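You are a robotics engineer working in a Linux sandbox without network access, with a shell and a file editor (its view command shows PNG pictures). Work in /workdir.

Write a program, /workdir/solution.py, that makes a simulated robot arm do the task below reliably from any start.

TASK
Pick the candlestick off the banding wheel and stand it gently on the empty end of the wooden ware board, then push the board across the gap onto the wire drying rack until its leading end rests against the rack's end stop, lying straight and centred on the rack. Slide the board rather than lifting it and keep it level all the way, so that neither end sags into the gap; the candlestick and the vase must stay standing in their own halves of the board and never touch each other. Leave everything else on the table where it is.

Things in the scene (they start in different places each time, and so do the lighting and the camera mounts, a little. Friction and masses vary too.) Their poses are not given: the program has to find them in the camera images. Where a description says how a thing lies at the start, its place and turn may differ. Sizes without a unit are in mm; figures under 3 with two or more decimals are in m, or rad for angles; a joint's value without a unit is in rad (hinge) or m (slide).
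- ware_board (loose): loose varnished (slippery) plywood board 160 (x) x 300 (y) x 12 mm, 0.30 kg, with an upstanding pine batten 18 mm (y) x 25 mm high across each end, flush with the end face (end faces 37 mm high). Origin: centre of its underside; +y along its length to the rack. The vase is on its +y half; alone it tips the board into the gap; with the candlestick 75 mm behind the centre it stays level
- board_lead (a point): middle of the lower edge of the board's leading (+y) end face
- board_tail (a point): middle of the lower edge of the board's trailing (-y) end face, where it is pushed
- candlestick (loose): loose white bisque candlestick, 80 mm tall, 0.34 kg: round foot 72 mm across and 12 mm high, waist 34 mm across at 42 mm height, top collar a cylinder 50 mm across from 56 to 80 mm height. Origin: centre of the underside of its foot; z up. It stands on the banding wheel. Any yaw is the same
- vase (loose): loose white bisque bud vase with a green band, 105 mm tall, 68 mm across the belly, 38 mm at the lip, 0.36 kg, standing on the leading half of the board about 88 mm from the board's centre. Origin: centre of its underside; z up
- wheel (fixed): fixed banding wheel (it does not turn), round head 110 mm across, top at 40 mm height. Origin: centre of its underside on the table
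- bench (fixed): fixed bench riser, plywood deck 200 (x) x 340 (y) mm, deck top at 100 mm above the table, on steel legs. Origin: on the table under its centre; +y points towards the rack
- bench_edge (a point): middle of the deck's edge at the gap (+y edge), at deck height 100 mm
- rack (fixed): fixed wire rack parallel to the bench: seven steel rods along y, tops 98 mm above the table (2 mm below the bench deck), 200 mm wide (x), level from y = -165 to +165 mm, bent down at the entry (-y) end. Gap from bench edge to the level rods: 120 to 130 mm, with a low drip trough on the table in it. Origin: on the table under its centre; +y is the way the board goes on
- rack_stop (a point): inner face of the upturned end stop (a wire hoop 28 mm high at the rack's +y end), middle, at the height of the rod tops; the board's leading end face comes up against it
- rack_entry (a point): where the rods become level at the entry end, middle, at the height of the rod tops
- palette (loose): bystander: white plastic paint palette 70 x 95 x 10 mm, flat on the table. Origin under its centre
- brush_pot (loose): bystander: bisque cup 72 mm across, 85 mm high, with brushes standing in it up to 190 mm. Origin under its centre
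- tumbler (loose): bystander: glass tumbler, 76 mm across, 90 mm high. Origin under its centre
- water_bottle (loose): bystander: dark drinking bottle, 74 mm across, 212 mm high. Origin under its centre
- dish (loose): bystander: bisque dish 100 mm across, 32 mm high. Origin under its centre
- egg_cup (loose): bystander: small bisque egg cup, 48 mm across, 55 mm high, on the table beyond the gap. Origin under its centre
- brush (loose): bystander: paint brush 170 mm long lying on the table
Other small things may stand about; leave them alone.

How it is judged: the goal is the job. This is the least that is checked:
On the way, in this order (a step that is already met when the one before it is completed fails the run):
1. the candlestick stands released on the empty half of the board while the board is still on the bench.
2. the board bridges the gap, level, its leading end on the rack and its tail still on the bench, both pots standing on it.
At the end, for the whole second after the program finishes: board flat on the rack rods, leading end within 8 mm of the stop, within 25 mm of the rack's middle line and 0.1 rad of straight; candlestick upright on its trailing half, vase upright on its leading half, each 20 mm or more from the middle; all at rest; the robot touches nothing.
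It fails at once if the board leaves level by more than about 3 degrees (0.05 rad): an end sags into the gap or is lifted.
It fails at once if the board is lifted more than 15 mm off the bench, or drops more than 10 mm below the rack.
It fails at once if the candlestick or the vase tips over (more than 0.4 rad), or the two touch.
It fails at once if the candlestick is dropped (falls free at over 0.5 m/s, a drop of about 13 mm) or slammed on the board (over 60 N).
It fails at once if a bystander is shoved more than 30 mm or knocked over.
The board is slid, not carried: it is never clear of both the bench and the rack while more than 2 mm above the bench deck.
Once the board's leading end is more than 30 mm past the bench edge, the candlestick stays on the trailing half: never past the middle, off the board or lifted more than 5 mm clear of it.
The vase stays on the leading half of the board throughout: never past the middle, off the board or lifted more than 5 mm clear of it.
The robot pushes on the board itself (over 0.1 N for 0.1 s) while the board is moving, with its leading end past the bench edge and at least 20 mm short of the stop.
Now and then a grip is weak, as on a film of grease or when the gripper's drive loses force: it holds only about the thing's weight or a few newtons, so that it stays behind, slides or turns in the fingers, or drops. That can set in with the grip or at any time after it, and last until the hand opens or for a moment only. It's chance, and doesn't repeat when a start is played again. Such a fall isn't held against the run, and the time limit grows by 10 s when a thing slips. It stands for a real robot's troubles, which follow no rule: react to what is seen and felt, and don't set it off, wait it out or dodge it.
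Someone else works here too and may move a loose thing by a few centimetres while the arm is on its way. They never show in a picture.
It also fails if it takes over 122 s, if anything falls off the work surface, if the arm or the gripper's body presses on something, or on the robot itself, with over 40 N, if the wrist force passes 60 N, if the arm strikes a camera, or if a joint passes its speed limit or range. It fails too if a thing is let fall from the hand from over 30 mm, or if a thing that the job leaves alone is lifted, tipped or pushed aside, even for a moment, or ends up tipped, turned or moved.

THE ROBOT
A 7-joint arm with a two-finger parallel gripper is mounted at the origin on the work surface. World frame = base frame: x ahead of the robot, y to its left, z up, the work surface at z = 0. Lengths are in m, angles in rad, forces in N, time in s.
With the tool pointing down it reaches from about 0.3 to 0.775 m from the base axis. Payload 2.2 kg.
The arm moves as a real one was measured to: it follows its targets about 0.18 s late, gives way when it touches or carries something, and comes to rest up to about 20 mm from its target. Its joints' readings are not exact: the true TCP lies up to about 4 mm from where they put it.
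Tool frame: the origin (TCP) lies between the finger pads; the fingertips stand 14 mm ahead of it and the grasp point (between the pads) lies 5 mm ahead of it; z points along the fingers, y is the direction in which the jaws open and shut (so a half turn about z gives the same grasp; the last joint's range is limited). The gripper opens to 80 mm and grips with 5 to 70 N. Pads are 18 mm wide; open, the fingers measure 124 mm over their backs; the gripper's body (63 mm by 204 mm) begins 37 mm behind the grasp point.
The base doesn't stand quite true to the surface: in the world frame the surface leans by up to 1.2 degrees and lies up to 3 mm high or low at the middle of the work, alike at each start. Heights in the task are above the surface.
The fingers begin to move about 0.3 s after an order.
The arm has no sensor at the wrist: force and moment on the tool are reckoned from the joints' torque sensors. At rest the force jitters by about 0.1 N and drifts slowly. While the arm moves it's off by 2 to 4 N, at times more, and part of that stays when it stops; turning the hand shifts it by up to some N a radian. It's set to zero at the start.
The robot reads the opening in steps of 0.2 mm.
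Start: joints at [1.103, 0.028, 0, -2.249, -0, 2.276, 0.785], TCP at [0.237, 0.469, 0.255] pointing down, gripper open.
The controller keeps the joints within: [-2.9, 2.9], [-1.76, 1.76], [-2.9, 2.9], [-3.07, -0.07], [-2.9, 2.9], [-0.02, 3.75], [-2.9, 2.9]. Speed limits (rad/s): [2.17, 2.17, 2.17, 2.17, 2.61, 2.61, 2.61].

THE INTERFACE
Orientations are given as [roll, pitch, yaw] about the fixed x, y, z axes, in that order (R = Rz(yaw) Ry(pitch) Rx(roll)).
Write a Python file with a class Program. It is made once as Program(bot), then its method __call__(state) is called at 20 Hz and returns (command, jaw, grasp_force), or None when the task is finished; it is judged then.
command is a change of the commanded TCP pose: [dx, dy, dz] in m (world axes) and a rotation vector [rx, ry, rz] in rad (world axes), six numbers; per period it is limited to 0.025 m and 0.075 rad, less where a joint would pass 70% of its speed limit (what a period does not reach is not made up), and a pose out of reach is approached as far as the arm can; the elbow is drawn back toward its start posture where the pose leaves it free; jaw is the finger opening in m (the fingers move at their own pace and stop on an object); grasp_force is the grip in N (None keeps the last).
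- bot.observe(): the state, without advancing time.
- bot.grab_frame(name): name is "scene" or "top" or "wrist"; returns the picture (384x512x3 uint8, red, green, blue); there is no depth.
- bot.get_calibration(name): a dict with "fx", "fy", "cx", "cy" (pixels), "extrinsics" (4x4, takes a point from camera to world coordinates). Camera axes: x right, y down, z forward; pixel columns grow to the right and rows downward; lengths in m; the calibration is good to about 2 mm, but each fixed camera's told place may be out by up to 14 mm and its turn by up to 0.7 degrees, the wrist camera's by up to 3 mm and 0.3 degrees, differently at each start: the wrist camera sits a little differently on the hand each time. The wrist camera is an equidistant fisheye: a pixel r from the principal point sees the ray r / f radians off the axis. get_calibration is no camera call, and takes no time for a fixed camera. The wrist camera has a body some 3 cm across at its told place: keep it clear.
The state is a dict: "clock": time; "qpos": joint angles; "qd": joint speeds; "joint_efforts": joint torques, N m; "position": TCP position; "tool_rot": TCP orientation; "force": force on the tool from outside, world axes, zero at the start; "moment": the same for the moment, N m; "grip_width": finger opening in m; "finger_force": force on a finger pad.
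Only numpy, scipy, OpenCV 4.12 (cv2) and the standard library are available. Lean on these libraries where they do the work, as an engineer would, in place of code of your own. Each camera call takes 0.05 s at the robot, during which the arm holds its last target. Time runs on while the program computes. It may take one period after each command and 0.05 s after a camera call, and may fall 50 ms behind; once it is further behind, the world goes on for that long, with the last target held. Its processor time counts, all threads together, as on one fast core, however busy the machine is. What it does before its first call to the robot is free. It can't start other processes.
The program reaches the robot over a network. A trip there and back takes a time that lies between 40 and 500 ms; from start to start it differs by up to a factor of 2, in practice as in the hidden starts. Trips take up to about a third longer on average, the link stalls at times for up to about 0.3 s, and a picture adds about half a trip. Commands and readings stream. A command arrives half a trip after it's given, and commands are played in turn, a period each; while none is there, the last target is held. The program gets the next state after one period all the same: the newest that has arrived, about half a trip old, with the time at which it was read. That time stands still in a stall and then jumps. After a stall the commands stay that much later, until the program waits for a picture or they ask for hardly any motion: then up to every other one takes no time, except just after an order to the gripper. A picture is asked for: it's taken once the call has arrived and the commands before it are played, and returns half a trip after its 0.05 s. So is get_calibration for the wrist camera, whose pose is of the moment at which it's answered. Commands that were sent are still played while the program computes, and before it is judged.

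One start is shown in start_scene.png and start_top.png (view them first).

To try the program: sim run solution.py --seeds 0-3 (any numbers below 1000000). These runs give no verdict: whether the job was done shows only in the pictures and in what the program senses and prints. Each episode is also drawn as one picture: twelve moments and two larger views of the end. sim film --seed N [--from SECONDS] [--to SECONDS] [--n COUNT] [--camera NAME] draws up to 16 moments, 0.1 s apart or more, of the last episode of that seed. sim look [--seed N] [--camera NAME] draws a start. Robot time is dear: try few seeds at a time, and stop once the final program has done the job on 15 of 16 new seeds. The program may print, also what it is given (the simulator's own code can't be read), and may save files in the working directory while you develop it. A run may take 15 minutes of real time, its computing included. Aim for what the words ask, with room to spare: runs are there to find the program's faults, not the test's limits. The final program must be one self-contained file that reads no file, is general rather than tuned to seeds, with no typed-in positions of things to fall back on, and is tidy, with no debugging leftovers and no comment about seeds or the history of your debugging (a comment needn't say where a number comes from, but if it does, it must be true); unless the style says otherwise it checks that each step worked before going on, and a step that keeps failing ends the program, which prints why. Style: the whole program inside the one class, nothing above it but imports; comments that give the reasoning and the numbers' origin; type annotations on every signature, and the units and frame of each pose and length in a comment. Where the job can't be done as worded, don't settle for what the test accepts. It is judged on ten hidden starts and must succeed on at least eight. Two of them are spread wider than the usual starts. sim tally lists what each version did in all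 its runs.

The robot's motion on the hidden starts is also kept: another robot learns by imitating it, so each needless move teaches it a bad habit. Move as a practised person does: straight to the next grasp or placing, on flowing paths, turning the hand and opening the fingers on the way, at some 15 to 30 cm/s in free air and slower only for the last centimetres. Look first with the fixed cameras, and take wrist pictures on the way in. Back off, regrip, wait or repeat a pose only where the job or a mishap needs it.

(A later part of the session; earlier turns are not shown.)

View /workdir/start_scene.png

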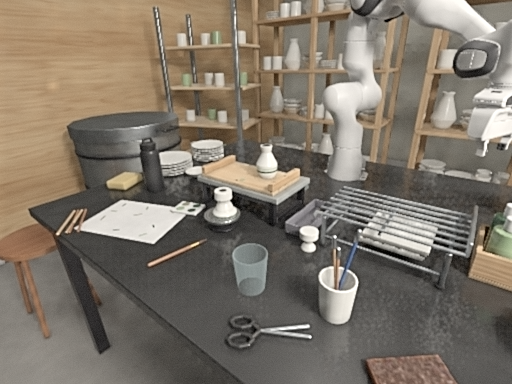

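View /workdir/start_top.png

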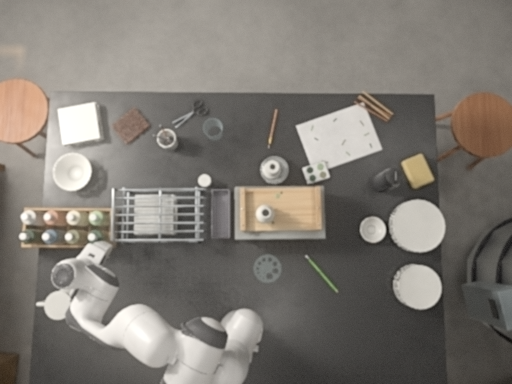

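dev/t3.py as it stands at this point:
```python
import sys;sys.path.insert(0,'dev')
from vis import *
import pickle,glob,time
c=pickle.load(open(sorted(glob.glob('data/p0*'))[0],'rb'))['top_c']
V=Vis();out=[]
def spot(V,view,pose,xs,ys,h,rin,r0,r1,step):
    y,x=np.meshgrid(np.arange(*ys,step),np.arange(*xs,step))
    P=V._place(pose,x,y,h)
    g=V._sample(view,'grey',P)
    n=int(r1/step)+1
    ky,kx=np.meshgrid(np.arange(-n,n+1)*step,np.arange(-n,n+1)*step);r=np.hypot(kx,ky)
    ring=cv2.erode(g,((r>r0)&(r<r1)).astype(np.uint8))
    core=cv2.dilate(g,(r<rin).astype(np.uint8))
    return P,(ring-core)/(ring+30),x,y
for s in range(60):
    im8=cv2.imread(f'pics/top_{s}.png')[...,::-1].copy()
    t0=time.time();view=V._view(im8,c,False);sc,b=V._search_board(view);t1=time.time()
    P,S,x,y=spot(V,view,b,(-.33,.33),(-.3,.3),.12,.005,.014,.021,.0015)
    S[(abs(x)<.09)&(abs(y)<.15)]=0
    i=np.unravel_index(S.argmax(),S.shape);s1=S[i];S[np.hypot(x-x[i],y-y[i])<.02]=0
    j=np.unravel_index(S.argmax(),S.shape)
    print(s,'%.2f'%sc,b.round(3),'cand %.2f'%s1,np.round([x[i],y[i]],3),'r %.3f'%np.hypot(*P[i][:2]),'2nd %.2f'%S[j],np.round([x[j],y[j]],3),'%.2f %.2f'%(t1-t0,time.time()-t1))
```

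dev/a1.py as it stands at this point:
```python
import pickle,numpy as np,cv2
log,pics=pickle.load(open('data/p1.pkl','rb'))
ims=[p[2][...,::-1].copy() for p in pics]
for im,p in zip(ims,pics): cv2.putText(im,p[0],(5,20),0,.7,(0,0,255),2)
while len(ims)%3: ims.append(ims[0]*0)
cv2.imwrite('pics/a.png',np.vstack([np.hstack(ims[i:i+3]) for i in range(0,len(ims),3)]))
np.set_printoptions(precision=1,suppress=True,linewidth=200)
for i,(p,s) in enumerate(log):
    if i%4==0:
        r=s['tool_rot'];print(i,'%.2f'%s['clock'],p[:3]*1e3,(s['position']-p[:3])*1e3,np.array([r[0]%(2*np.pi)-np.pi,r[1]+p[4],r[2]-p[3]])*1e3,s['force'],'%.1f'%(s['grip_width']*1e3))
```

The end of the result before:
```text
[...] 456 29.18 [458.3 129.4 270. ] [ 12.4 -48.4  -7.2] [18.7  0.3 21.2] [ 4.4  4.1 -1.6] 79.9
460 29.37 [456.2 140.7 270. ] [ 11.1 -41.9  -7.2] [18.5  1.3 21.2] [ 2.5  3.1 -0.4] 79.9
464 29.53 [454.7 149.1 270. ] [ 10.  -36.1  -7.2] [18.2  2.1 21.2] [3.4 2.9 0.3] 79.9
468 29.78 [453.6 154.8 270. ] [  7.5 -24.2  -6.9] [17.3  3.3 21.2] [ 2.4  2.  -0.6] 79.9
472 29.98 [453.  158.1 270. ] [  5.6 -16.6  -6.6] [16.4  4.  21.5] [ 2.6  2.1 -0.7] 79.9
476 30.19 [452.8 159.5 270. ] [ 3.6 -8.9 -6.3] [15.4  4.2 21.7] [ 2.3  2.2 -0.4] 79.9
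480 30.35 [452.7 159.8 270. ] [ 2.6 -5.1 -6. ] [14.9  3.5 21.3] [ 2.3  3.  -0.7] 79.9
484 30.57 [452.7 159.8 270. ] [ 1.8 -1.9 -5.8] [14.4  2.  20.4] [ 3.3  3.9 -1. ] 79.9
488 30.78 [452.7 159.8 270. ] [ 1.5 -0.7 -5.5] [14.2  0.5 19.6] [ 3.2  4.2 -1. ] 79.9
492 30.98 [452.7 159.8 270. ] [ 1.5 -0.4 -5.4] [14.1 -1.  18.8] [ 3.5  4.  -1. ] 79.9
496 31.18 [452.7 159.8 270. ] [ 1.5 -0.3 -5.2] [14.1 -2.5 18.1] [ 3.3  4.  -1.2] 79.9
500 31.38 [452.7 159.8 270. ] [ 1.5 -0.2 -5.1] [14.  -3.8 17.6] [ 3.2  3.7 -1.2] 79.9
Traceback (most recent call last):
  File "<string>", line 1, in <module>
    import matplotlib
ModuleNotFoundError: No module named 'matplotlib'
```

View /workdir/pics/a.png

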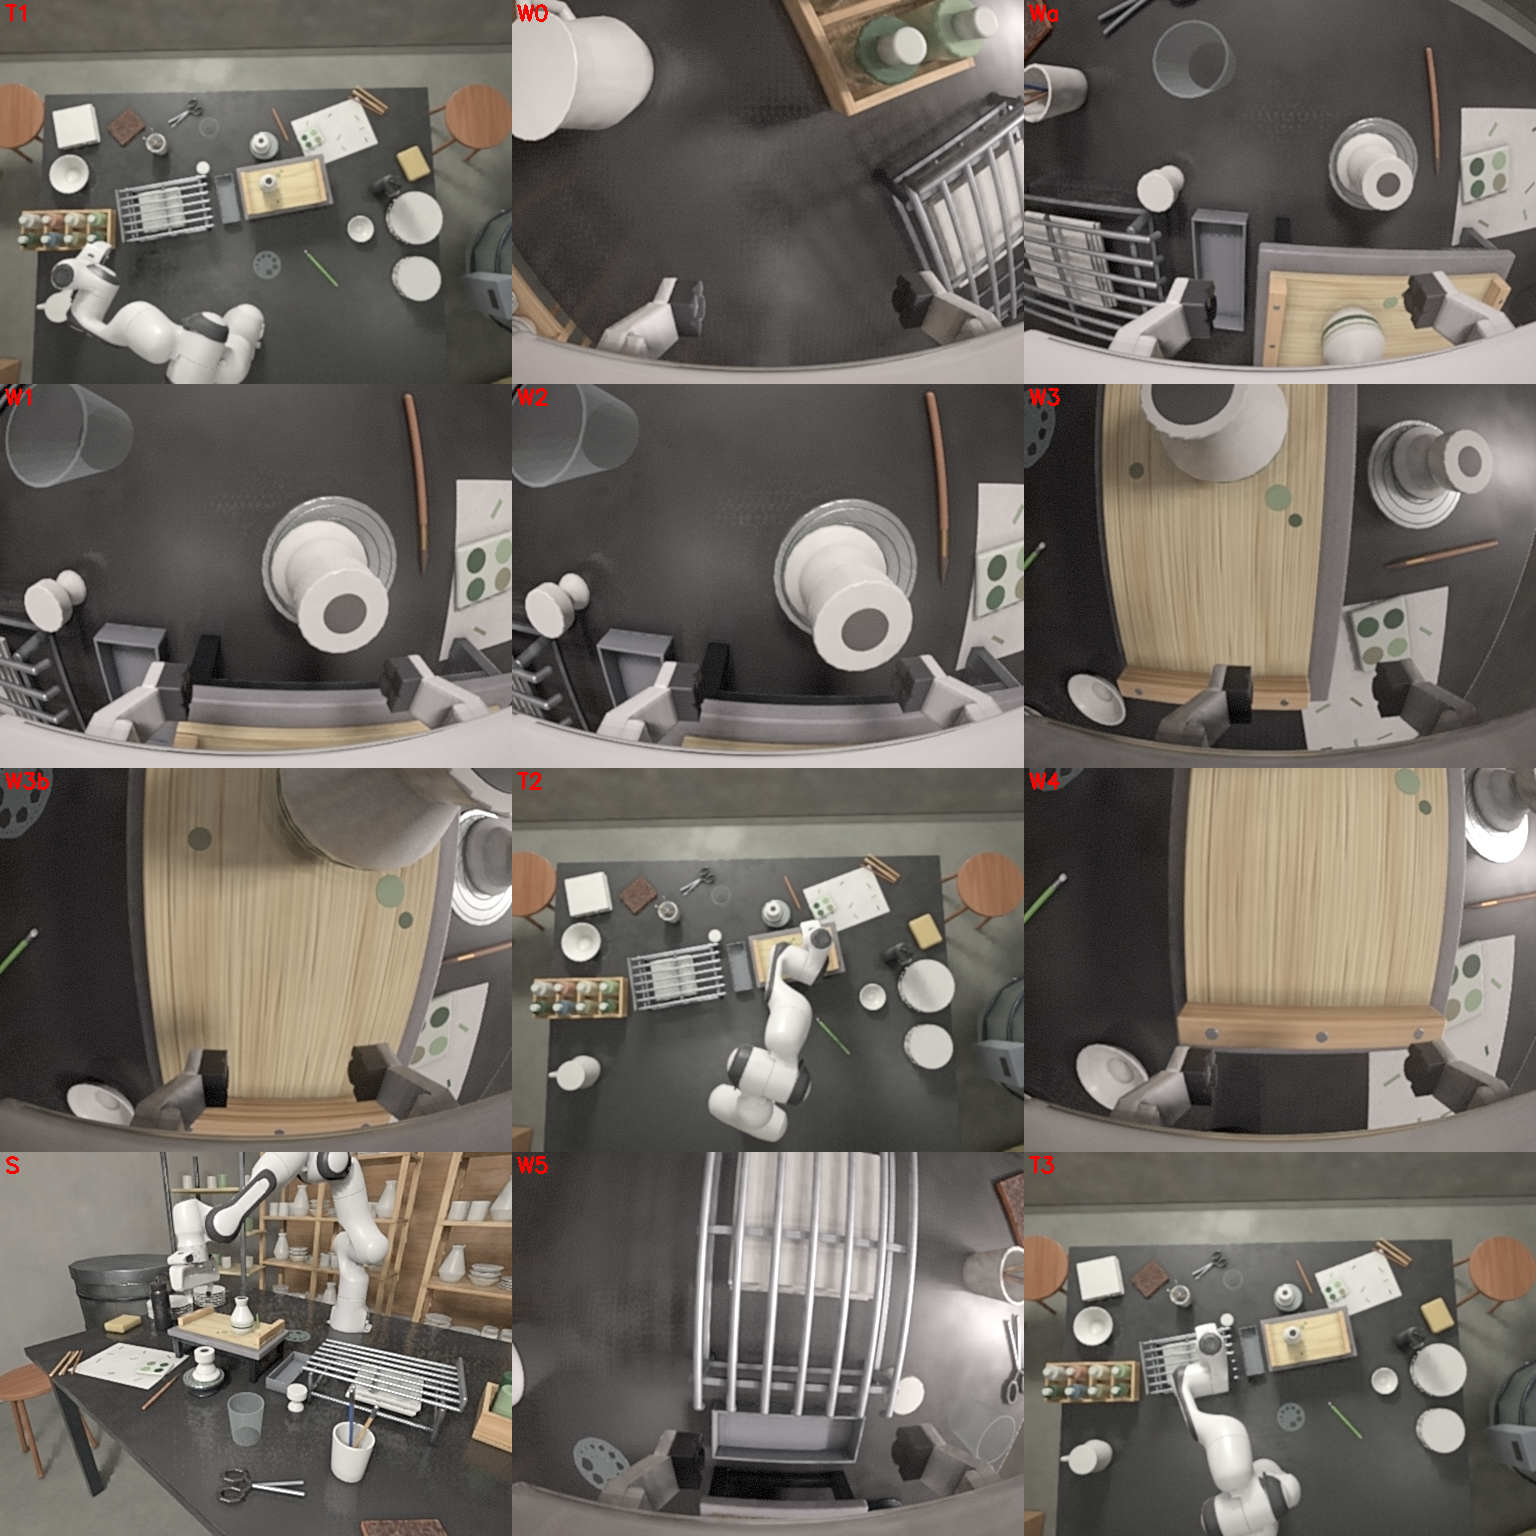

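```bash
cd /workdir; cat > solution.py <<'E'
from collections.abc import Callable, Generator
from typing import Any

import cv2
import numpy as np
from scipy.ndimage import gaussian_filter1d
from scipy.optimize import least_squares
from scipy.spatial.transform import Rotation


class Program:
    """Stands the candlestick on the ware board and pushes the board onto the rack.

    Units are m, rad, s and N throughout.
    A hand pose is [x, y, z, roll - pi, pitch, yaw] of the TCP in the world frame.
    A flat pose is [x, y, yaw] in the world frame, of the board's or the rack's centre;
    in its own frame +y is the way the board travels. Heights are above the surface.
    """

    Steps = Generator[tuple, None, Any]  # yields one command a period
    View = dict[str, Any]  # a picture's layers and its camera's calibration

    class Failure(Exception):
        """A step that cannot be completed; the text says why."""

    PERIOD = 0.05

    # Sizes and heights from the task, m.
    DECK, BOARD_TOP, BATTEN_TOP = 0.100, 0.112, 0.137
    HALF_WIDTH, HALF_LENGTH = 0.080, 0.150
    WHEEL_TOP, STICK_HEIGHT, COLLAR = 0.040, 0.080, 0.050
    VASE_HEIGHT, RACK_HALF_LENGTH = 0.105, 0.165
    TIP_AHEAD, PAD_HALF_WIDTH = 0.014, 0.009
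    OPEN = 0.080

    # Measured in the pictures, m.
    SOCKET_RADIUS = 0.011
    ROD_PITCH = 0.032
    SURFACE = np.array([0.0, 0.0, 0.0])

    GRIP_HEIGHT = 0.066
    GRIP_FORCE = 35.0
    PUSH_LEAN = 0.14
    PUSH_HEIGHT = 0.135
    LOOK_HEIGHT = 0.195

    def __init__(self, bot: Any) -> None:
        self.bot = bot
        self.state = bot.observe()
        self.jaw = self.OPEN
        self.goal = self._hand()
        self.sent = self.goal.copy()
        self.offset = np.zeros(6)
        self.residual = np.zeros(6)
        self.delay = 0.5
        self.times = [self.state["clock"]]
        self.history = [self.sent]
        self.mount = np.eye(4)
        self.lens: dict[str, Any] = {}
        self.steps = self._job()

    def __call__(self, state: dict[str, Any]) -> tuple | None:
        if state["clock"] >= self.state["clock"]:
            self.state = state
        try:
            return next(self.steps, None)
        except self.Failure as reason:
            print(f"Stopped: {reason}")
            return None

    # ------------------------------------------------------------------ the job

    def _job(self) -> Steps:
        self._read_mount()
        top = self._look("top")
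        board_top = self._search_board(top)
        rack_top = self._find_rack(top, board_top)
        stick_top = self._search_stick(top, board_top)
        vase = self._find_vase(top, board_top)
        spot = float(np.clip((-0.005 - 0.36 * vase[1]) / 0.34, -0.083, -0.065))
        print("top", board_top, rack_top, stick_top, vase, spot)

        hover = self._pose(stick_top + [0, 0, 0.07], board_top[2])
        via = hover.copy()
        back = self.goal[:2] - hover[:2]
        via[:2] += 0.08 * back / np.linalg.norm(back)
        via[2] = self.goal[2]
        yield from self._glide([(via, 0.28), (hover, 0.2)])
        view = yield from self._wrist_view()
        stick = self._find_stick(view, stick_top, 0.08)
        print("stick", stick, stick - stick_top)
        shift = stick[:2] - stick_top[:2]
        board = board_top + [*shift, 0]

        grip = self._pose(stick + [0, 0, self.GRIP_HEIGHT - self.STICK_HEIGHT], board[2])
        grip[2] = self.WHEEL_TOP + self.GRIP_HEIGHT + self._ground(stick)
        yield from self._glide([(grip + [0, 0, 0.055, 0, 0, 0], 0.12), (grip + [0, 0, 0.015, 0, 0, 0], 0.1), (grip, 0.05)])
        self.jaw = 0.0
        yield from self._wait(0.3)
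        yield from self._wait(2.0, np.zeros(6), lambda: self.state["finger_force"] > 15)
        at = self._hand()
        print("grip", at - grip, self.state["grip_width"], self.state["finger_force"])
        hang = at[2] - self.WHEEL_TOP - self._ground(stick)

        up = grip + [0, 0, 0.11, 0, 0, 0]
        via = self._pose(self._world(board, 0.13, -0.04, 0.222), board[2] + 0.9)
        look = self._pose(self._world(board, 0.045, spot, 0.222), board[2] + np.pi / 2)
        yield from self._glide([(up, 0.2), (via, 0.22), (look, 0.2)])
        view = yield from self._wrist_view()
        held = self._find_stick(view, self._hand()[:3] + [0, 0, self.STICK_HEIGHT - hang], 0.03)
        board, rise = self._fit_board(view, board, 0.05, True)
        print("held", held - self._hand()[:3], hang, "board", board, rise, board - board_top)
        down = self._pose(self._world(board, 0, spot, self.BOARD_TOP + hang), board[2] + np.pi / 2)
        down[:2] -= held[:2] - self._hand()[:2]
        free = np.array([1, 1, 0, 1, 1, 1])
        yield from self._glide([(down + [0, 0, 0.025, 0, 0, 0], 0.12), (down + [0, 0, 0.006, 0, 0, 0], 0.07), (down - [0, 0, 0.006, 0, 0, 0], 0.025)], free)
        yield from self._wait(self.delay + 0.3, free)
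        print("down", self._hand() - down, self.residual, self.state["force"])
        self.jaw = self.OPEN
        yield from self._wait(2.0, np.zeros(6), lambda: self.state["grip_width"] > 0.056)

        yield from self._glide([(self._push_pose(board, 0.007, self.LOOK_HEIGHT), 0.15)])
        view = yield from self._wrist_view()
        board, rise = self._fit_board(view, board, 0.05, True)
        stick = self._find_stick(view, self._world(board, 0, spot, self.BOARD_TOP + self.STICK_HEIGHT), 0.04)
        print("placed", self._local(board, stick), stick[2], "board", board, rise, board - board_top)
        rack = rack_top + [*(board - board_top)[:2], 0]
        end = np.array([*self._world(rack, 0, self.RACK_HALF_LENGTH - self.HALF_LENGTH, 0)[:2], rack[2]])
        legs = [(self._push_pose(board, 0.007, self.PUSH_HEIGHT + 0.015), 0.1), (self._push_pose(board, 0.007, self.PUSH_HEIGHT), 0.05),
                (self._push_pose(board, -0.004, self.PUSH_HEIGHT), 0.03)]
        x0, y0 = self._local(end, board)
        for y in np.linspace(y0 + 0.02, -0.02, 16):
            u = min((y - y0) / (-0.8 * y0), 1.0)
            left = 1 - u * u * (3 - 2 * u)
            pose = np.array([*self._world(end, x0 * left, y, 0)[:2], end[2] + (board[2] - end[2]) * left])
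            legs.append((self._push_pose(pose, 0, self.PUSH_HEIGHT), 0.06 if len(legs) == 3 else 0.11))
        legs.append((self._push_pose(end, -0.012, self.PUSH_HEIGHT), 0.03))
        free = np.array([1, 0, 1, 1, 1, 1])
        yield from self._glide(legs, free, lambda: np.linalg.norm(self.state["force"]) > 25)
        yield from self._wait(self.delay + 0.3, np.zeros(6))
        print("end", self._hand() - self._push_pose(end, 0, self.PUSH_HEIGHT), self.residual, self.state["force"])
        yield from self._glide([(self._push_pose(end, 0.02, self.PUSH_HEIGHT), 0.08), (self._push_pose(end, 0.02, self.LOOK_HEIGHT), 0.15)])
        view = yield from self._wrist_view()
        board, rise = self._fit_board(view, end, 0.05, True)
        print("final", self._local(end, board), board[2] - end[2], rise)

    def _push_pose(self, board: np.ndarray, gap: float, height: float) -> np.ndarray:
        reach = self.PAD_HALF_WIDTH + self.TIP_AHEAD * np.sin(self.PUSH_LEAN)
        point = self._world(board, 0, -self.HALF_LENGTH - reach - gap, height)
        return self._pose(point, board[2] + np.pi / 2, self.PUSH_LEAN)

    # ------------------------------------------------------------------ motion

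    @staticmethod
    def _pose(point: np.ndarray, yaw: float, lean: float = 0.0) -> np.ndarray:
        return np.array([*point, 0.0, -lean, yaw])

    @staticmethod
    def _turn(pose: np.ndarray) -> Rotation:
        return Rotation.from_euler("xyz", pose[3:] + [np.pi, 0, 0])

    def _hand(self) -> np.ndarray:
        roll, pitch, yaw = self.state["tool_rot"]
        return np.array([*self.state["position"], roll % (2 * np.pi) - np.pi, pitch, yaw])

    def _command(self, goal: np.ndarray, free: np.ndarray) -> tuple:
        clock = self.state["clock"]
        when = clock - self.delay + np.linspace(-0.15, 0.15, 5)
        past = np.array([np.interp(when, self.times[-60:], axis) for axis in np.array(self.history[-60:]).T])
        speed = (past[:, -1] - past[:, 0]) / 0.3
        self.residual = self._hand() - past.mean(axis=1) - self.offset
        pace = speed[:3] @ speed[:3]
        if pace > 0.07**2 and free.all():
            self.delay = float(np.clip(self.delay - 0.15 * self.residual[:3] @ speed[:3] / pace, 0.15, 1.3))
        trust = free / (1 + (speed / np.repeat([0.03, 0.15], 3)) ** 2)
        limit = np.repeat([0.025, 0.06], 3)
        self.offset = np.clip(self.offset + 0.1 * trust * self.residual, -limit, limit)

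        self.goal, target = goal, goal - self.offset
        change = np.concatenate([target[:3] - self.sent[:3], (self._turn(target) * self._turn(self.sent).inv()).as_rotvec()])
        self.sent = target
        self.times.append(max(self.times[-1] + self.PERIOD, clock))
        self.history.append(target)
        return change, self.jaw, self.GRIP_FORCE

    def _glide(self, legs: list[tuple[np.ndarray, float]], free: np.ndarray = np.ones(6),
               until: Callable[[], bool] = lambda: False) -> Steps:
        poses = np.array([self.goal] + [pose for pose, _ in legs])
        moves = np.diff(poses, axis=0)
        spans = np.maximum(np.linalg.norm(moves[:, :3], axis=1) / [speed for _, speed in legs],
                           np.linalg.norm(moves[:, 3:], axis=1) / 1.1)
        knots = np.concatenate([[0.0], np.cumsum(spans + 1e-6)])
        window = np.hanning(13)[1:-1]
        margin = (len(window) - 1) * self.PERIOD
        ticks = np.arange(self.PERIOD - margin, knots[-1] + margin + self.PERIOD, self.PERIOD)
        path = [np.convolve(np.interp(ticks, knots, axis), window / window.sum(), "valid") for axis in poses.T]
        for pose in np.transpose(path):
            if until():
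                return True
            yield self._command(pose, free)
        return False

    def _wait(self, seconds: float, free: np.ndarray = np.ones(6), until: Callable[[], bool] = lambda: False) -> Steps:
        for _ in range(round(seconds / self.PERIOD)):
            if until():
                return True
            yield self._command(self.goal, free)
        return until()

    # ------------------------------------------------------------------ cameras

    def _tool_frame(self) -> np.ndarray:
        frame = np.eye(4)
        frame[:3, :3] = Rotation.from_euler("xyz", self.state["tool_rot"]).as_matrix()
        frame[:3, 3] = self.state["position"]
        return frame

    def _read_mount(self) -> None:
        self.lens = self.bot.get_calibration("wrist")
        self.state = self.bot.observe()
        self.mount = np.linalg.inv(self._tool_frame()) @ self.lens["extrinsics"]

    def _look(self, name: str) -> View:
        image = self.bot.grab_frame(name)
        self.state = self.bot.observe()
        if name == "wrist":
            return self._view(image, dict(self.lens, extrinsics=self._tool_frame() @ self.mount), True)
        return self._view(image, self.bot.get_calibration(name), False)

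    def _wrist_view(self) -> Steps:
        yield from self._wait(0.3, np.zeros(6))
        view = self._look("wrist")
        self.goal = self._hand()
        self.offset = self.goal - self.sent
        self.times, self.history = [self.state["clock"]], [self.sent]
        return view

    @staticmethod
    def _view(image: np.ndarray, calibration: dict[str, Any], fisheye: bool) -> View:
        red, green, blue = cv2.split(image.astype(np.float32))
        grey = (red + green + blue) / 3
        return dict(calibration, fisheye=fisheye, grey=grey, warm=red - blue,
                    wood=(red - blue) / (grey + 20), green=(green - (red + blue) / 2) / (grey + 20))

    @staticmethod
    def _project(view: View, points: np.ndarray) -> np.ndarray:
        camera = view["extrinsics"]
        ray = (points - camera[:3, 3]) @ camera[:3, :3]
        if view["fisheye"]:
            off_axis = np.maximum(np.hypot(ray[..., 0], ray[..., 1]), 1e-9)
            scale = np.arctan2(off_axis, ray[..., 2]) / off_axis
        else:
            scale = 1 / ray[..., 2]
        return ray[..., :2] * scale[..., None] * [view["fx"], view["fy"]] + [view["cx"], view["cy"]]

    def _sample(self, view: View, points: np.ndarray, *layers: str) -> list[np.ndarray]:
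        pixels = self._project(view, points).astype(np.float32)
        return [cv2.remap(view[layer], pixels, None, cv2.INTER_LINEAR, borderMode=cv2.BORDER_REPLICATE)
                for layer in layers]

    def _ground(self, point: np.ndarray) -> np.ndarray:
        return self.SURFACE[0] + self.SURFACE[1] * (point[..., 0] - 0.5) + self.SURFACE[2] * point[..., 1]

    def _world(self, frame: np.ndarray, x: Any, y: Any, height: Any) -> np.ndarray:
        c, s = np.cos(frame[2]), np.sin(frame[2])
        points = np.stack(np.broadcast_arrays(frame[0] + c * x - s * y, frame[1] + s * x + c * y, height), -1)
        points[..., 2] += self._ground(points)
        return points

    @staticmethod
    def _local(frame: np.ndarray, point: Any) -> np.ndarray:
        c, s = np.cos(frame[2]), np.sin(frame[2])
        dx, dy = point[0] - frame[0], point[1] - frame[1]
        return np.array([c * dx + s * dy, c * dy - s * dx])

    @staticmethod
    def _grid(xs: tuple[float, float], ys: tuple[float, float], step: float) -> list[np.ndarray]:
        return np.meshgrid(*(np.arange(round(a / step), round(b / step) + 1) * step for a, b in (xs, ys)), indexing="ij")

    # ------------------------------------------------------------------ finding things

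    def _search_board(self, view: View) -> np.ndarray:
        step = 0.005
        x, y = self._grid((0.1, 0.95), (-0.75, 0.75), step)
        wood, = self._sample(view, self._world(np.zeros(3), x, y, 0.12), "wood")
        wood = np.clip((wood - 0.1) / 0.2, 0, 1)
        patch = self._grid((-0.21, 0.21), (-0.21, 0.21), step)
        found = []
        for yaw in np.arange(-0.6, 0.61, 0.06):
            across, along = np.abs(self._local(np.array([0, 0, yaw]), patch))
            outside = np.maximum(across - self.HALF_WIDTH, along - self.HALF_LENGTH)
            inside, around = outside < 0, (outside > 0.005) & (outside < 0.025)
            score = cv2.filter2D(wood, -1, inside / inside.sum() - around / around.sum())
            best = score.argmax()
            found.append((score.flat[best], x.flat[best], y.flat[best], yaw))
        score, *pose = max(found)
        if score < 0.3:
            raise self.Failure("the top camera shows no ware board")
        return self._fit_board(view, np.array(pose), 0.02, False)[0]

    def _outline(self, view: View, board: np.ndarray) -> np.ndarray:
        eye = self._local(board, view["extrinsics"][:3, 3])
        rows = []
        for side in (-1, 1):
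            height = self.DECK if side * eye[0] > self.HALF_WIDTH else self.BOARD_TOP
            rows += [(side * self.HALF_WIDTH, y, height, side, 0) for y in np.linspace(-0.12, 0.12, 49)]
            height = self.DECK if side * eye[1] > self.HALF_LENGTH else self.BATTEN_TOP
            rows += [(x, side * self.HALF_LENGTH, height, 0, side) for x in np.linspace(-0.072, 0.072, 49)]
        return np.array(rows).T

    def _edge_profiles(self, view: View, board: np.ndarray, rise: float, shifts: np.ndarray) -> tuple[np.ndarray, np.ndarray]:
        outline = self._outline(view, board)
        x, y, height, nx, ny = outline[:, :, None]
        points = self._world(board, x + nx * shifts, y + ny * shifts, height + rise)
        warm, wood = self._sample(view, points, "warm", "wood")
        step = shifts[1] - shifts[0]
        blur = 0.001 if view["fisheye"] else 0.003
        fall = -gaussian_filter1d(warm, blur / step, axis=1, order=1, mode="nearest")
        apart = round(3 * blur / step)
        padded = np.pad(wood, ((0, 0), (apart, apart)), "edge")
        inner, outer = padded[:, :-2 * apart], padded[:, 2 * apart:]
        pixels = self._project(view, points)
        seen = ((pixels > 2) & (pixels < np.array(warm.shape[:0] + view["warm"].shape[::-1]) - 3)).all(axis=-1)
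        return outline, np.maximum(fall, 0) * (seen & (inner > 0.17) & (outer < 0.6 * inner))

    def _fit_board(self, view: View, guess: np.ndarray, reach: float, close: bool) -> tuple[np.ndarray, float]:
        step = 0.002
        shifts = np.arange(-reach - 0.02, reach + 0.0201, step)
        (x, y, _, nx, ny), edges = self._edge_profiles(view, guess, 0.0, shifts)
        edges = gaussian_filter1d(edges / (edges.max(axis=1, keepdims=True) + 1.0), 1.5, axis=1)
        trials = np.arange(-reach, reach + 1e-4, step)
        found = []
        for turn in np.arange(-0.2, 0.201, 0.02):
            moved = (nx + ny)[:, None] * trials + (turn * (x * ny - y * nx))[:, None]
            index = np.clip(np.rint((moved - shifts[0]) / step).astype(int), 0, len(shifts) - 1)
            votes = np.take_along_axis(edges, index, axis=1)
            across, along = votes[nx != 0].sum(axis=0), votes[ny != 0].sum(axis=0)
            found.append((across.max() + along.max(), trials[across.argmax()], trials[along.argmax()], turn))
        _, dx, dy, turn = max(found)
        fit = np.array([*self._world(guess, dx, dy, 0.0)[:2], guess[2] + turn, 0.0])

        eye = view["extrinsics"][:3, 3]
        for span in (0.010, 0.006):
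            shifts = np.arange(-span, span + 1e-5, 0.00025)
            outline, edges = self._edge_profiles(view, fit[:3], fit[3], shifts)
            peak = edges.argmax(axis=1)
            good = (edges.max(axis=1) > 0.3) & (peak > 0) & (peak < len(shifts) - 1)
            x, y, height, nx, ny = outline[:, good]
            seen = self._world(fit, x + nx * shifts[peak[good]], y + ny * shifts[peak[good]], height + fit[3])

            def misfit(trial: np.ndarray) -> np.ndarray:
                points = eye + (seen - eye) * (1 + (trial[3] - fit[3]) / (seen[:, 2:] - eye[2]))
                u, v = self._local(trial, points.T)
                return np.append((u - x) * nx + (v - y) * ny, trial[3] * (0.2 if close else 100))

            result = least_squares(misfit, fit, loss="cauchy", f_scale=0.001, x_scale=[1, 1, 8, 1], max_nfev=20)
            fit = result.x
        agree = np.abs(result.fun[:-1]) < 0.002
        self.dbg = (seen, agree, np.sum(agree & (nx > 0)), np.sum(agree & (nx < 0)), np.sum(agree & (ny != 0)), np.std(result.fun[:-1][agree]))
        if np.sum(agree & (nx != 0)) < 15 or np.sum(agree & (ny != 0)) < 6:
            raise self.Failure("the board's outline is not where it should be")
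        return fit[:3], float(fit[3])

    def _find_rack(self, view: View, board: np.ndarray) -> np.ndarray:
        step = 0.002
        x, y = self._grid((-0.2, 0.2), (0.31, 0.61), step)
        rods = np.arange(-3, 4) * round(self.ROD_PITCH / step)
        found = []
        for turn in np.arange(-0.2, 0.201, 0.01):
            frame = board + [0, 0, turn]
            centre = self._world(board, 0.0, 0.46, 0.0)
            frame[:2] = centre[:2]
            grey, = self._sample(view, self._world(frame, x[:, ::3], y[:, ::3] - 0.46, 0.095), "grey")
            ridge = np.clip(grey - np.maximum(np.roll(grey, 6, 0), np.roll(grey, -6, 0)), -10, 60).mean(axis=1)
            middles = np.arange(rods[-1] + 6, len(ridge) - rods[-1] - 6)
            lines = ridge[middles[:, None] + rods]
            score = lines.mean(axis=1) + lines.min(axis=1)
            found.append((score.max(), x[middles[score.argmax()], 0], frame[2]))
        score, across, yaw = max(found)
        frame = np.array([*self._world(np.array([*centre[:2], yaw]), across, 0.0, 0.0)[:2], yaw])
        self.dbg = [score]
        x, y = np.meshgrid((np.arange(-3, 3) + 0.5) * self.ROD_PITCH, np.arange(-0.09, 0.09, 0.001), indexing="ij")
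        votes = np.zeros(y.shape[1])
        for along, height in ((-0.140, 0.089), (0.125, 0.089), (0.168, 0.123)):
            bar, before, after = (self._sample(view, self._world(frame, x, y + along + d, height), "grey")[0] for d in (0, -0.01, 0.01))
            votes += np.sqrt(np.clip(np.median(bar - np.maximum(before, after), axis=0), 0, None))
        votes = gaussian_filter1d(votes, 1.5)
        self.dbg += [votes.max(), votes[np.abs(y[0] - y[0, votes.argmax()]) > 0.008].max()]
        return np.array([*self._world(frame, 0.0, y[0, votes.argmax()], 0.0)[:2], yaw])

    def _socket_scores(self, view: View, points: np.ndarray, step: float) -> np.ndarray:
        grey, green = self._sample(view, points, "grey", "green")
        radius = np.hypot(*self._grid((-0.021, 0.021), (-0.021, 0.021), step))
        core = (radius < 0.005).astype(np.uint8)
        ring = cv2.erode(grey, ((radius > 0.015) & (radius < 0.020)).astype(np.uint8))
        tint = cv2.filter2D(green, -1, core / core.sum()) - np.median(green)
        self.tint = tint
        return (ring - cv2.dilate(grey, core)) / (ring + 30) - 5 * np.maximum(tint - 0.02, 0)

    def _search_stick(self, view: View, board: np.ndarray) -> np.ndarray:
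        step = 0.0015
        x, y = self._grid((-0.36, 0.36), (-0.33, 0.36), step)
        points = self._world(board, x, y, self.WHEEL_TOP + self.STICK_HEIGHT)
        score = self._socket_scores(view, points, step)
        score[(np.abs(x) < self.HALF_WIDTH + 0.01) & (np.abs(y) < self.HALF_LENGTH)] = 0
        best = np.unravel_index(score.argmax(), score.shape)
        far = np.hypot(x - x[best], y - y[best]) > 0.02
        self.dbg = (score[best], score[far].max(), self.tint[best])
        if score[best] < 0.15:
            raise self.Failure("the top camera shows no candlestick beside the bench")
        return points[best]

    def _find_stick(self, view: View, guess: np.ndarray, reach: float) -> np.ndarray | None:
        step = 0.0015
        x, y = self._grid((-reach - 0.02, reach + 0.02), (-reach - 0.02, reach + 0.02), step)
        points = guess + np.stack([x, y, 0 * x], -1)
        score = self._socket_scores(view, points, step) * (np.hypot(x, y) < reach)
        self.dbg = score.max()
        if score.max() < 0.12:
            return None
        centre = points[np.unravel_index(score.argmax(), score.shape)]
        angles, radii = np.linspace(0, 2 * np.pi, 48, endpoint=False), np.arange(0.003, 0.021, 0.0001)
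        spokes = np.stack([np.cos(angles), np.sin(angles), 0 * angles], -1)
        grey, = self._sample(view, centre + spokes[:, None] * radii[:, None], "grey")
        rim = spokes * radii[gaussian_filter1d(grey, 5, axis=1, order=1).argmax(axis=1), None]
        circle = least_squares(lambda c: np.linalg.norm(rim[:, :2] - c[:2], axis=1) - c[2], [0, 0, self.SOCKET_RADIUS],
                               loss="cauchy", f_scale=0.0003)
        self.dbg = (score.max(), circle.x[2], np.median(np.abs(circle.fun)))
        if np.median(np.abs(circle.fun)) > 0.0006:
            return None
        eye = view["extrinsics"][:3, 3]
        return eye + (centre + [*circle.x[:2], 0] - eye) * self.SOCKET_RADIUS / circle.x[2]

    def _find_vase(self, view: View, board: np.ndarray) -> np.ndarray:
        x, y = self._grid((-0.07, 0.07), (0.0, 0.125), 0.002)
        grey, = self._sample(view, self._world(board, x, y, self.BOARD_TOP + self.VASE_HEIGHT), "grey")
        best = (cv2.GaussianBlur(grey, (0, 0), 3.5) - cv2.GaussianBlur(grey, (0, 0), 8)).argmin()
        return np.array([x.flat[best], y.flat[best]])
E
cat > dev/h.py <<'E'
import sys;sys.path.insert(0,'/workdir')
import numpy as np,cv2,pickle,glob,time
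from solution import Program
np.set_printoptions(precision=4,suppress=True,linewidth=200)
V=Program.__new__(Program)
def draw(im,view,P,col,S=1):
    for u,v in V._project(view,P).reshape(-1,2): cv2.circle(im,(int((u+.5)*S*16),int((v+.5)*S*16)),14,col,-1,cv2.LINE_AA,4)
E
cat > dev/t4.py <<'E'
from h import *
c=pickle.load(open(sorted(glob.glob('data/p0*'))[0],'rb'))['top_c']
out=[]
for s in range(60):
    im=cv2.imread(f'pics/top_{s}.png');t0=time.time()
    v=V._view(im[...,::-1],c,False);b=V._search_board(v);d0=V.dbg[2:]
    r=V._find_rack(v,b);d1=V.dbg;k=V._search_stick(v,b);d2=V.dbg;va=V._find_vase(v,b)
    print(s,np.array(d0),'rack',V._local(r,b),'%.3f'%(b[2]-r[2]),np.round(d1,1),np.round(d2,2),va,'%.2f'%(time.time()-t0))
    o=cv2.resize(im,None,fx=2,fy=2,interpolation=cv2.INTER_CUBIC)
    x,y,h,_,_=V._outline(v,b)[:,::4];draw(o,v,V._world(b,x,y,h),(0,0,255),2)
    x,y=np.meshgrid(np.arange(-3,4)*.032,[-.165,-.08,0,.08]);draw(o,v,V._world(r,x,y,.095),(0,0,255),2);draw(o,v,V._world(r,x,.168,.123),(255,0,0),2)
    draw(o,v,k,(0,255,0),2);draw(o,v,V._world(b,*va,.217),(0,255,0),2)
    out.append(o[250:510,210:760])
for k in range(2): cv2.imwrite(f'pics/a{k}.png',np.vstack([np.hstack(out[k*30+i*3:k*30+i*3+3]) for i in range(10)]))
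log,pics=pickle.load(open('data/p1.pkl','rb'))
for tag,n,im,c,st in pics:
    v=V._view(im,c,n=='wrist')
    if tag=='T1': b=V._search_board(v);k=V._search_stick(v,b);print(b,k)
    if n=='wrist':
        V.state=st; print(tag,(np.linalg.inv(V._tool_frame())@c['extrinsics'])[:3,3])
    if tag in('Wa','W1','W2','W3'): print(tag,V._find_stick(v,k,.08),V.dbg)
    if tag in('Wa','W3','W3b','W4','T2'):
        t0=time.time()
        try: print(tag,V._fit_board(v,b,.05,n=='wrist'),V.dbg[2:],time.time()-t0)
        except Exception as e: print(tag,e)
E
python3 dev/t4.py
```

View /workdir/pics/a0.png

```text
0 [22.     49.      8.      0.0004] rack [ 0.005  -0.4864] -0.050 [42.4 15.9  7.6] [0.48 0.36 0.01] [-0.008  0.046] 0.13
1 [49.      4.     89.      0.0003] rack [-0.002 -0.451] -0.000 [79.1 18.2  7.1] [0.44 0.22 0.02] [0.02  0.052] 0.12
2 [49.     49.     87.      0.0002] rack [-0.0028 -0.4609] 0.020 [32.8 21.   9.9] [0.47 0.16 0.01] [0.008 0.042] 0.12
3 [49.     49.     98.      0.0002] rack [ 0.0056 -0.4592] 0.060 [32.5 28.6  9.9] [0.47 0.16 0.02] [-0.006  0.066] 0.11
4 [49.     49.     98.      0.0002] rack [-0.0006 -0.45  ] -0.010 [32.2 24.9  9.6] [0.46 0.07 0.01] [0.   0.07] 0.11
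5 [49.     39.     97.      0.0002] rack [ 0.0044 -0.4516] 0.040 [55.9 14.1  9.1] [0.49 0.26 0.02] [-0.006  0.076] 0.12
6 [49.     25.     49.      0.0004] rack [-0.0202 -0.4538] 0.030 [55.1 15.8  7.1] [0.44 0.15 0.01] [-0.034  0.082] 0.12
7 [49.     49.     98.      0.0003] rack [-0.0014 -0.471 ] 0.010 [42.2 19.2  8. ] [0.49 0.22 0.01] [0.012 0.068] 0.11
8 [49.     49.     49.      0.0002] rack [-0.0146 -0.471 ] -0.010 [42.6 22.3 11.1] [0.47 0.22 0.02] [0.014 0.026] 0.11
Traceback (most recent call last):
  File "/workdir/dev/t4.py", line 6, in <module>
    v=V._view(im[...,::-1],c,False);b=V._search_board(v);d0=V.dbg[2:]
                                      ~~~~~~~~~~~~~~~^^^
  File "/workdir/solution.py", line 299, in _search_board
    return self._fit_board(view, np.array(pose), 0.02, False)[0]
           ~~~~~~~~~~~~~~~^^^^^^^^^^^^^^^^^^^^^^^^^^^^^^^^^^^
  File "/workdir/solution.py", line 361, in _fit_board
    raise self.Failure("the board's outline is not where it should be")
solution.Program.Failure: the board's outline is not where it should be
```

```text
The path /workdir/pics/a0.png does not exist. Please provide a valid path.
```

```bash
cd /workdir; python3 - <<'E'
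s=open('solution.py').read()
s=s.replace('''order=1, mode="nearest")
''','''order=1, mode="nearest") * blur / step
''').replace("(edges.max(axis=1) > 0.3)","(edges.max(axis=1) > 1.5)")
s=s.replace("np.array(warm.shape[:0] + view[\"warm\"].shape[::-1])","np.array(view[\"warm\"].shape[::-1])")
open('solution.py','w').write(s)
E
python3 dev/t4.py
```

View /workdir/pics/a0.png

```text
0 [22.     49.      8.      0.0004] rack [ 0.005  -0.4864] -0.050 [42.4 15.9  7.6] [0.48 0.36 0.01] [-0.008  0.046] 0.14
1 [49.      4.     89.      0.0003] rack [-0.002 -0.451] -0.000 [79.1 18.2  7.1] [0.44 0.22 0.02] [0.02  0.052] 0.12
2 [49.     49.     87.      0.0002] rack [-0.0028 -0.4609] 0.020 [32.8 21.   9.9] [0.47 0.16 0.01] [0.008 0.042] 0.11
3 [49.     49.     98.      0.0002] rack [ 0.0056 -0.4592] 0.060 [32.5 28.6  9.9] [0.47 0.16 0.02] [-0.006  0.066] 0.12
4 [49.     49.     98.      0.0002] rack [-0.0006 -0.45  ] -0.010 [32.2 24.9  9.6] [0.46 0.07 0.01] [0.   0.07] 0.11
5 [49.     39.     97.      0.0002] rack [ 0.0044 -0.4516] 0.040 [55.9 14.1  9.1] [0.49 0.26 0.02] [-0.006  0.076] 0.11
6 [49.     25.     49.      0.0004] rack [-0.0202 -0.4538] 0.030 [55.1 15.8  7.1] [0.44 0.15 0.01] [-0.034  0.082] 0.11
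7 [49.     49.     98.      0.0003] rack [-0.0014 -0.471 ] 0.010 [42.2 19.2  8. ] [0.49 0.22 0.01] [0.012 0.068] 0.12
8 [49.     49.     49.      0.0002] rack [-0.0146 -0.471 ] -0.010 [42.6 22.3 11.1] [0.47 0.22 0.02] [0.014 0.026] 0.12
Traceback (most recent call last):
  File "/workdir/dev/t4.py", line 6, in <module>
    v=V._view(im[...,::-1],c,False);b=V._search_board(v);d0=V.dbg[2:]
                                      ~~~~~~~~~~~~~~~^^^
  File "/workdir/solution.py", line 299, in _search_board
    return self._fit_board(view, np.array(pose), 0.02, False)[0]
           ~~~~~~~~~~~~~~~^^^^^^^^^^^^^^^^^^^^^^^^^^^^^^^^^^^
  File "/workdir/solution.py", line 361, in _fit_board
    raise self.Failure("the board's outline is not where it should be")
solution.Program.Failure: the board's outline is not where it should be
```

```text
The path /workdir/pics/a0.png does not exist. Please provide a valid path.
```

```bash
cd /workdir; cat > dev/t5.py <<'E'
from h import *
c=pickle.load(open(sorted(glob.glob('data/p0*'))[0],'rb'))['top_c']
out=[]
for s in (0,9):
    im=cv2.imread(f'pics/top_{s}.png');v=V._view(im[...,::-1],c,False)
    try: V._search_board(v)
    except Exception as e: print(e)
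    o=cv2.resize(im,None,fx=6,fy=6,interpolation=cv2.INTER_CUBIC);draw(o,v,V.dbg[0],(0,0,255),6)
    w=cv2.resize(np.clip(v['wood']*500,0,255).astype(np.uint8),None,fx=6,fy=6,interpolation=0)
    out.append(np.hstack([o[840:1500,1380:2200],cv2.cvtColor(w,8)[840:1500,1380:2200]]))
    print((v['wood'][150:240:2,310]*100).astype(int));print((v['warm'][150:240:2,310]).astype(int))
cv2.imwrite('pics/a.png',np.vstack(out))
E
python3 dev/t5.py
```

View /workdir/pics/a.png

```text
[ 3  3  4  3  4  4  4  4  3  2  2  2  3  7 13 19 23 26 25 26 28 27 28 29 28 27 27 28 29 26 25 26 27 29 29 26 22 16  5  1  0  1  2  2  2]
[ 7  7  7  7  8  7  8  7  6  5  4  4  2  5 16 37 51 55 54 53 52 52 52 52 51 51 51 52 53 54 55 56 59 60 60 57 48 28 10  2  1  2  2  2  3]
the board's outline is not where it should be
[ 5  6  7 12 19 24 26 28 29 30 31 30 29 31 32 33 32 31 32 32 32 32 33 31 29 25 21 13  7  4  4  5  5  5  5  4  4  5  4  4  5  5  5  5  5]
[11 11 12 21 39 55 61 63 65 66 67 66 66 67 69 69 68 68 66 64 63 62 62 62 59 45 24  9  4  3  3  4  4  4  4  4  4  5  4  4  5  5  5  5  5]
```

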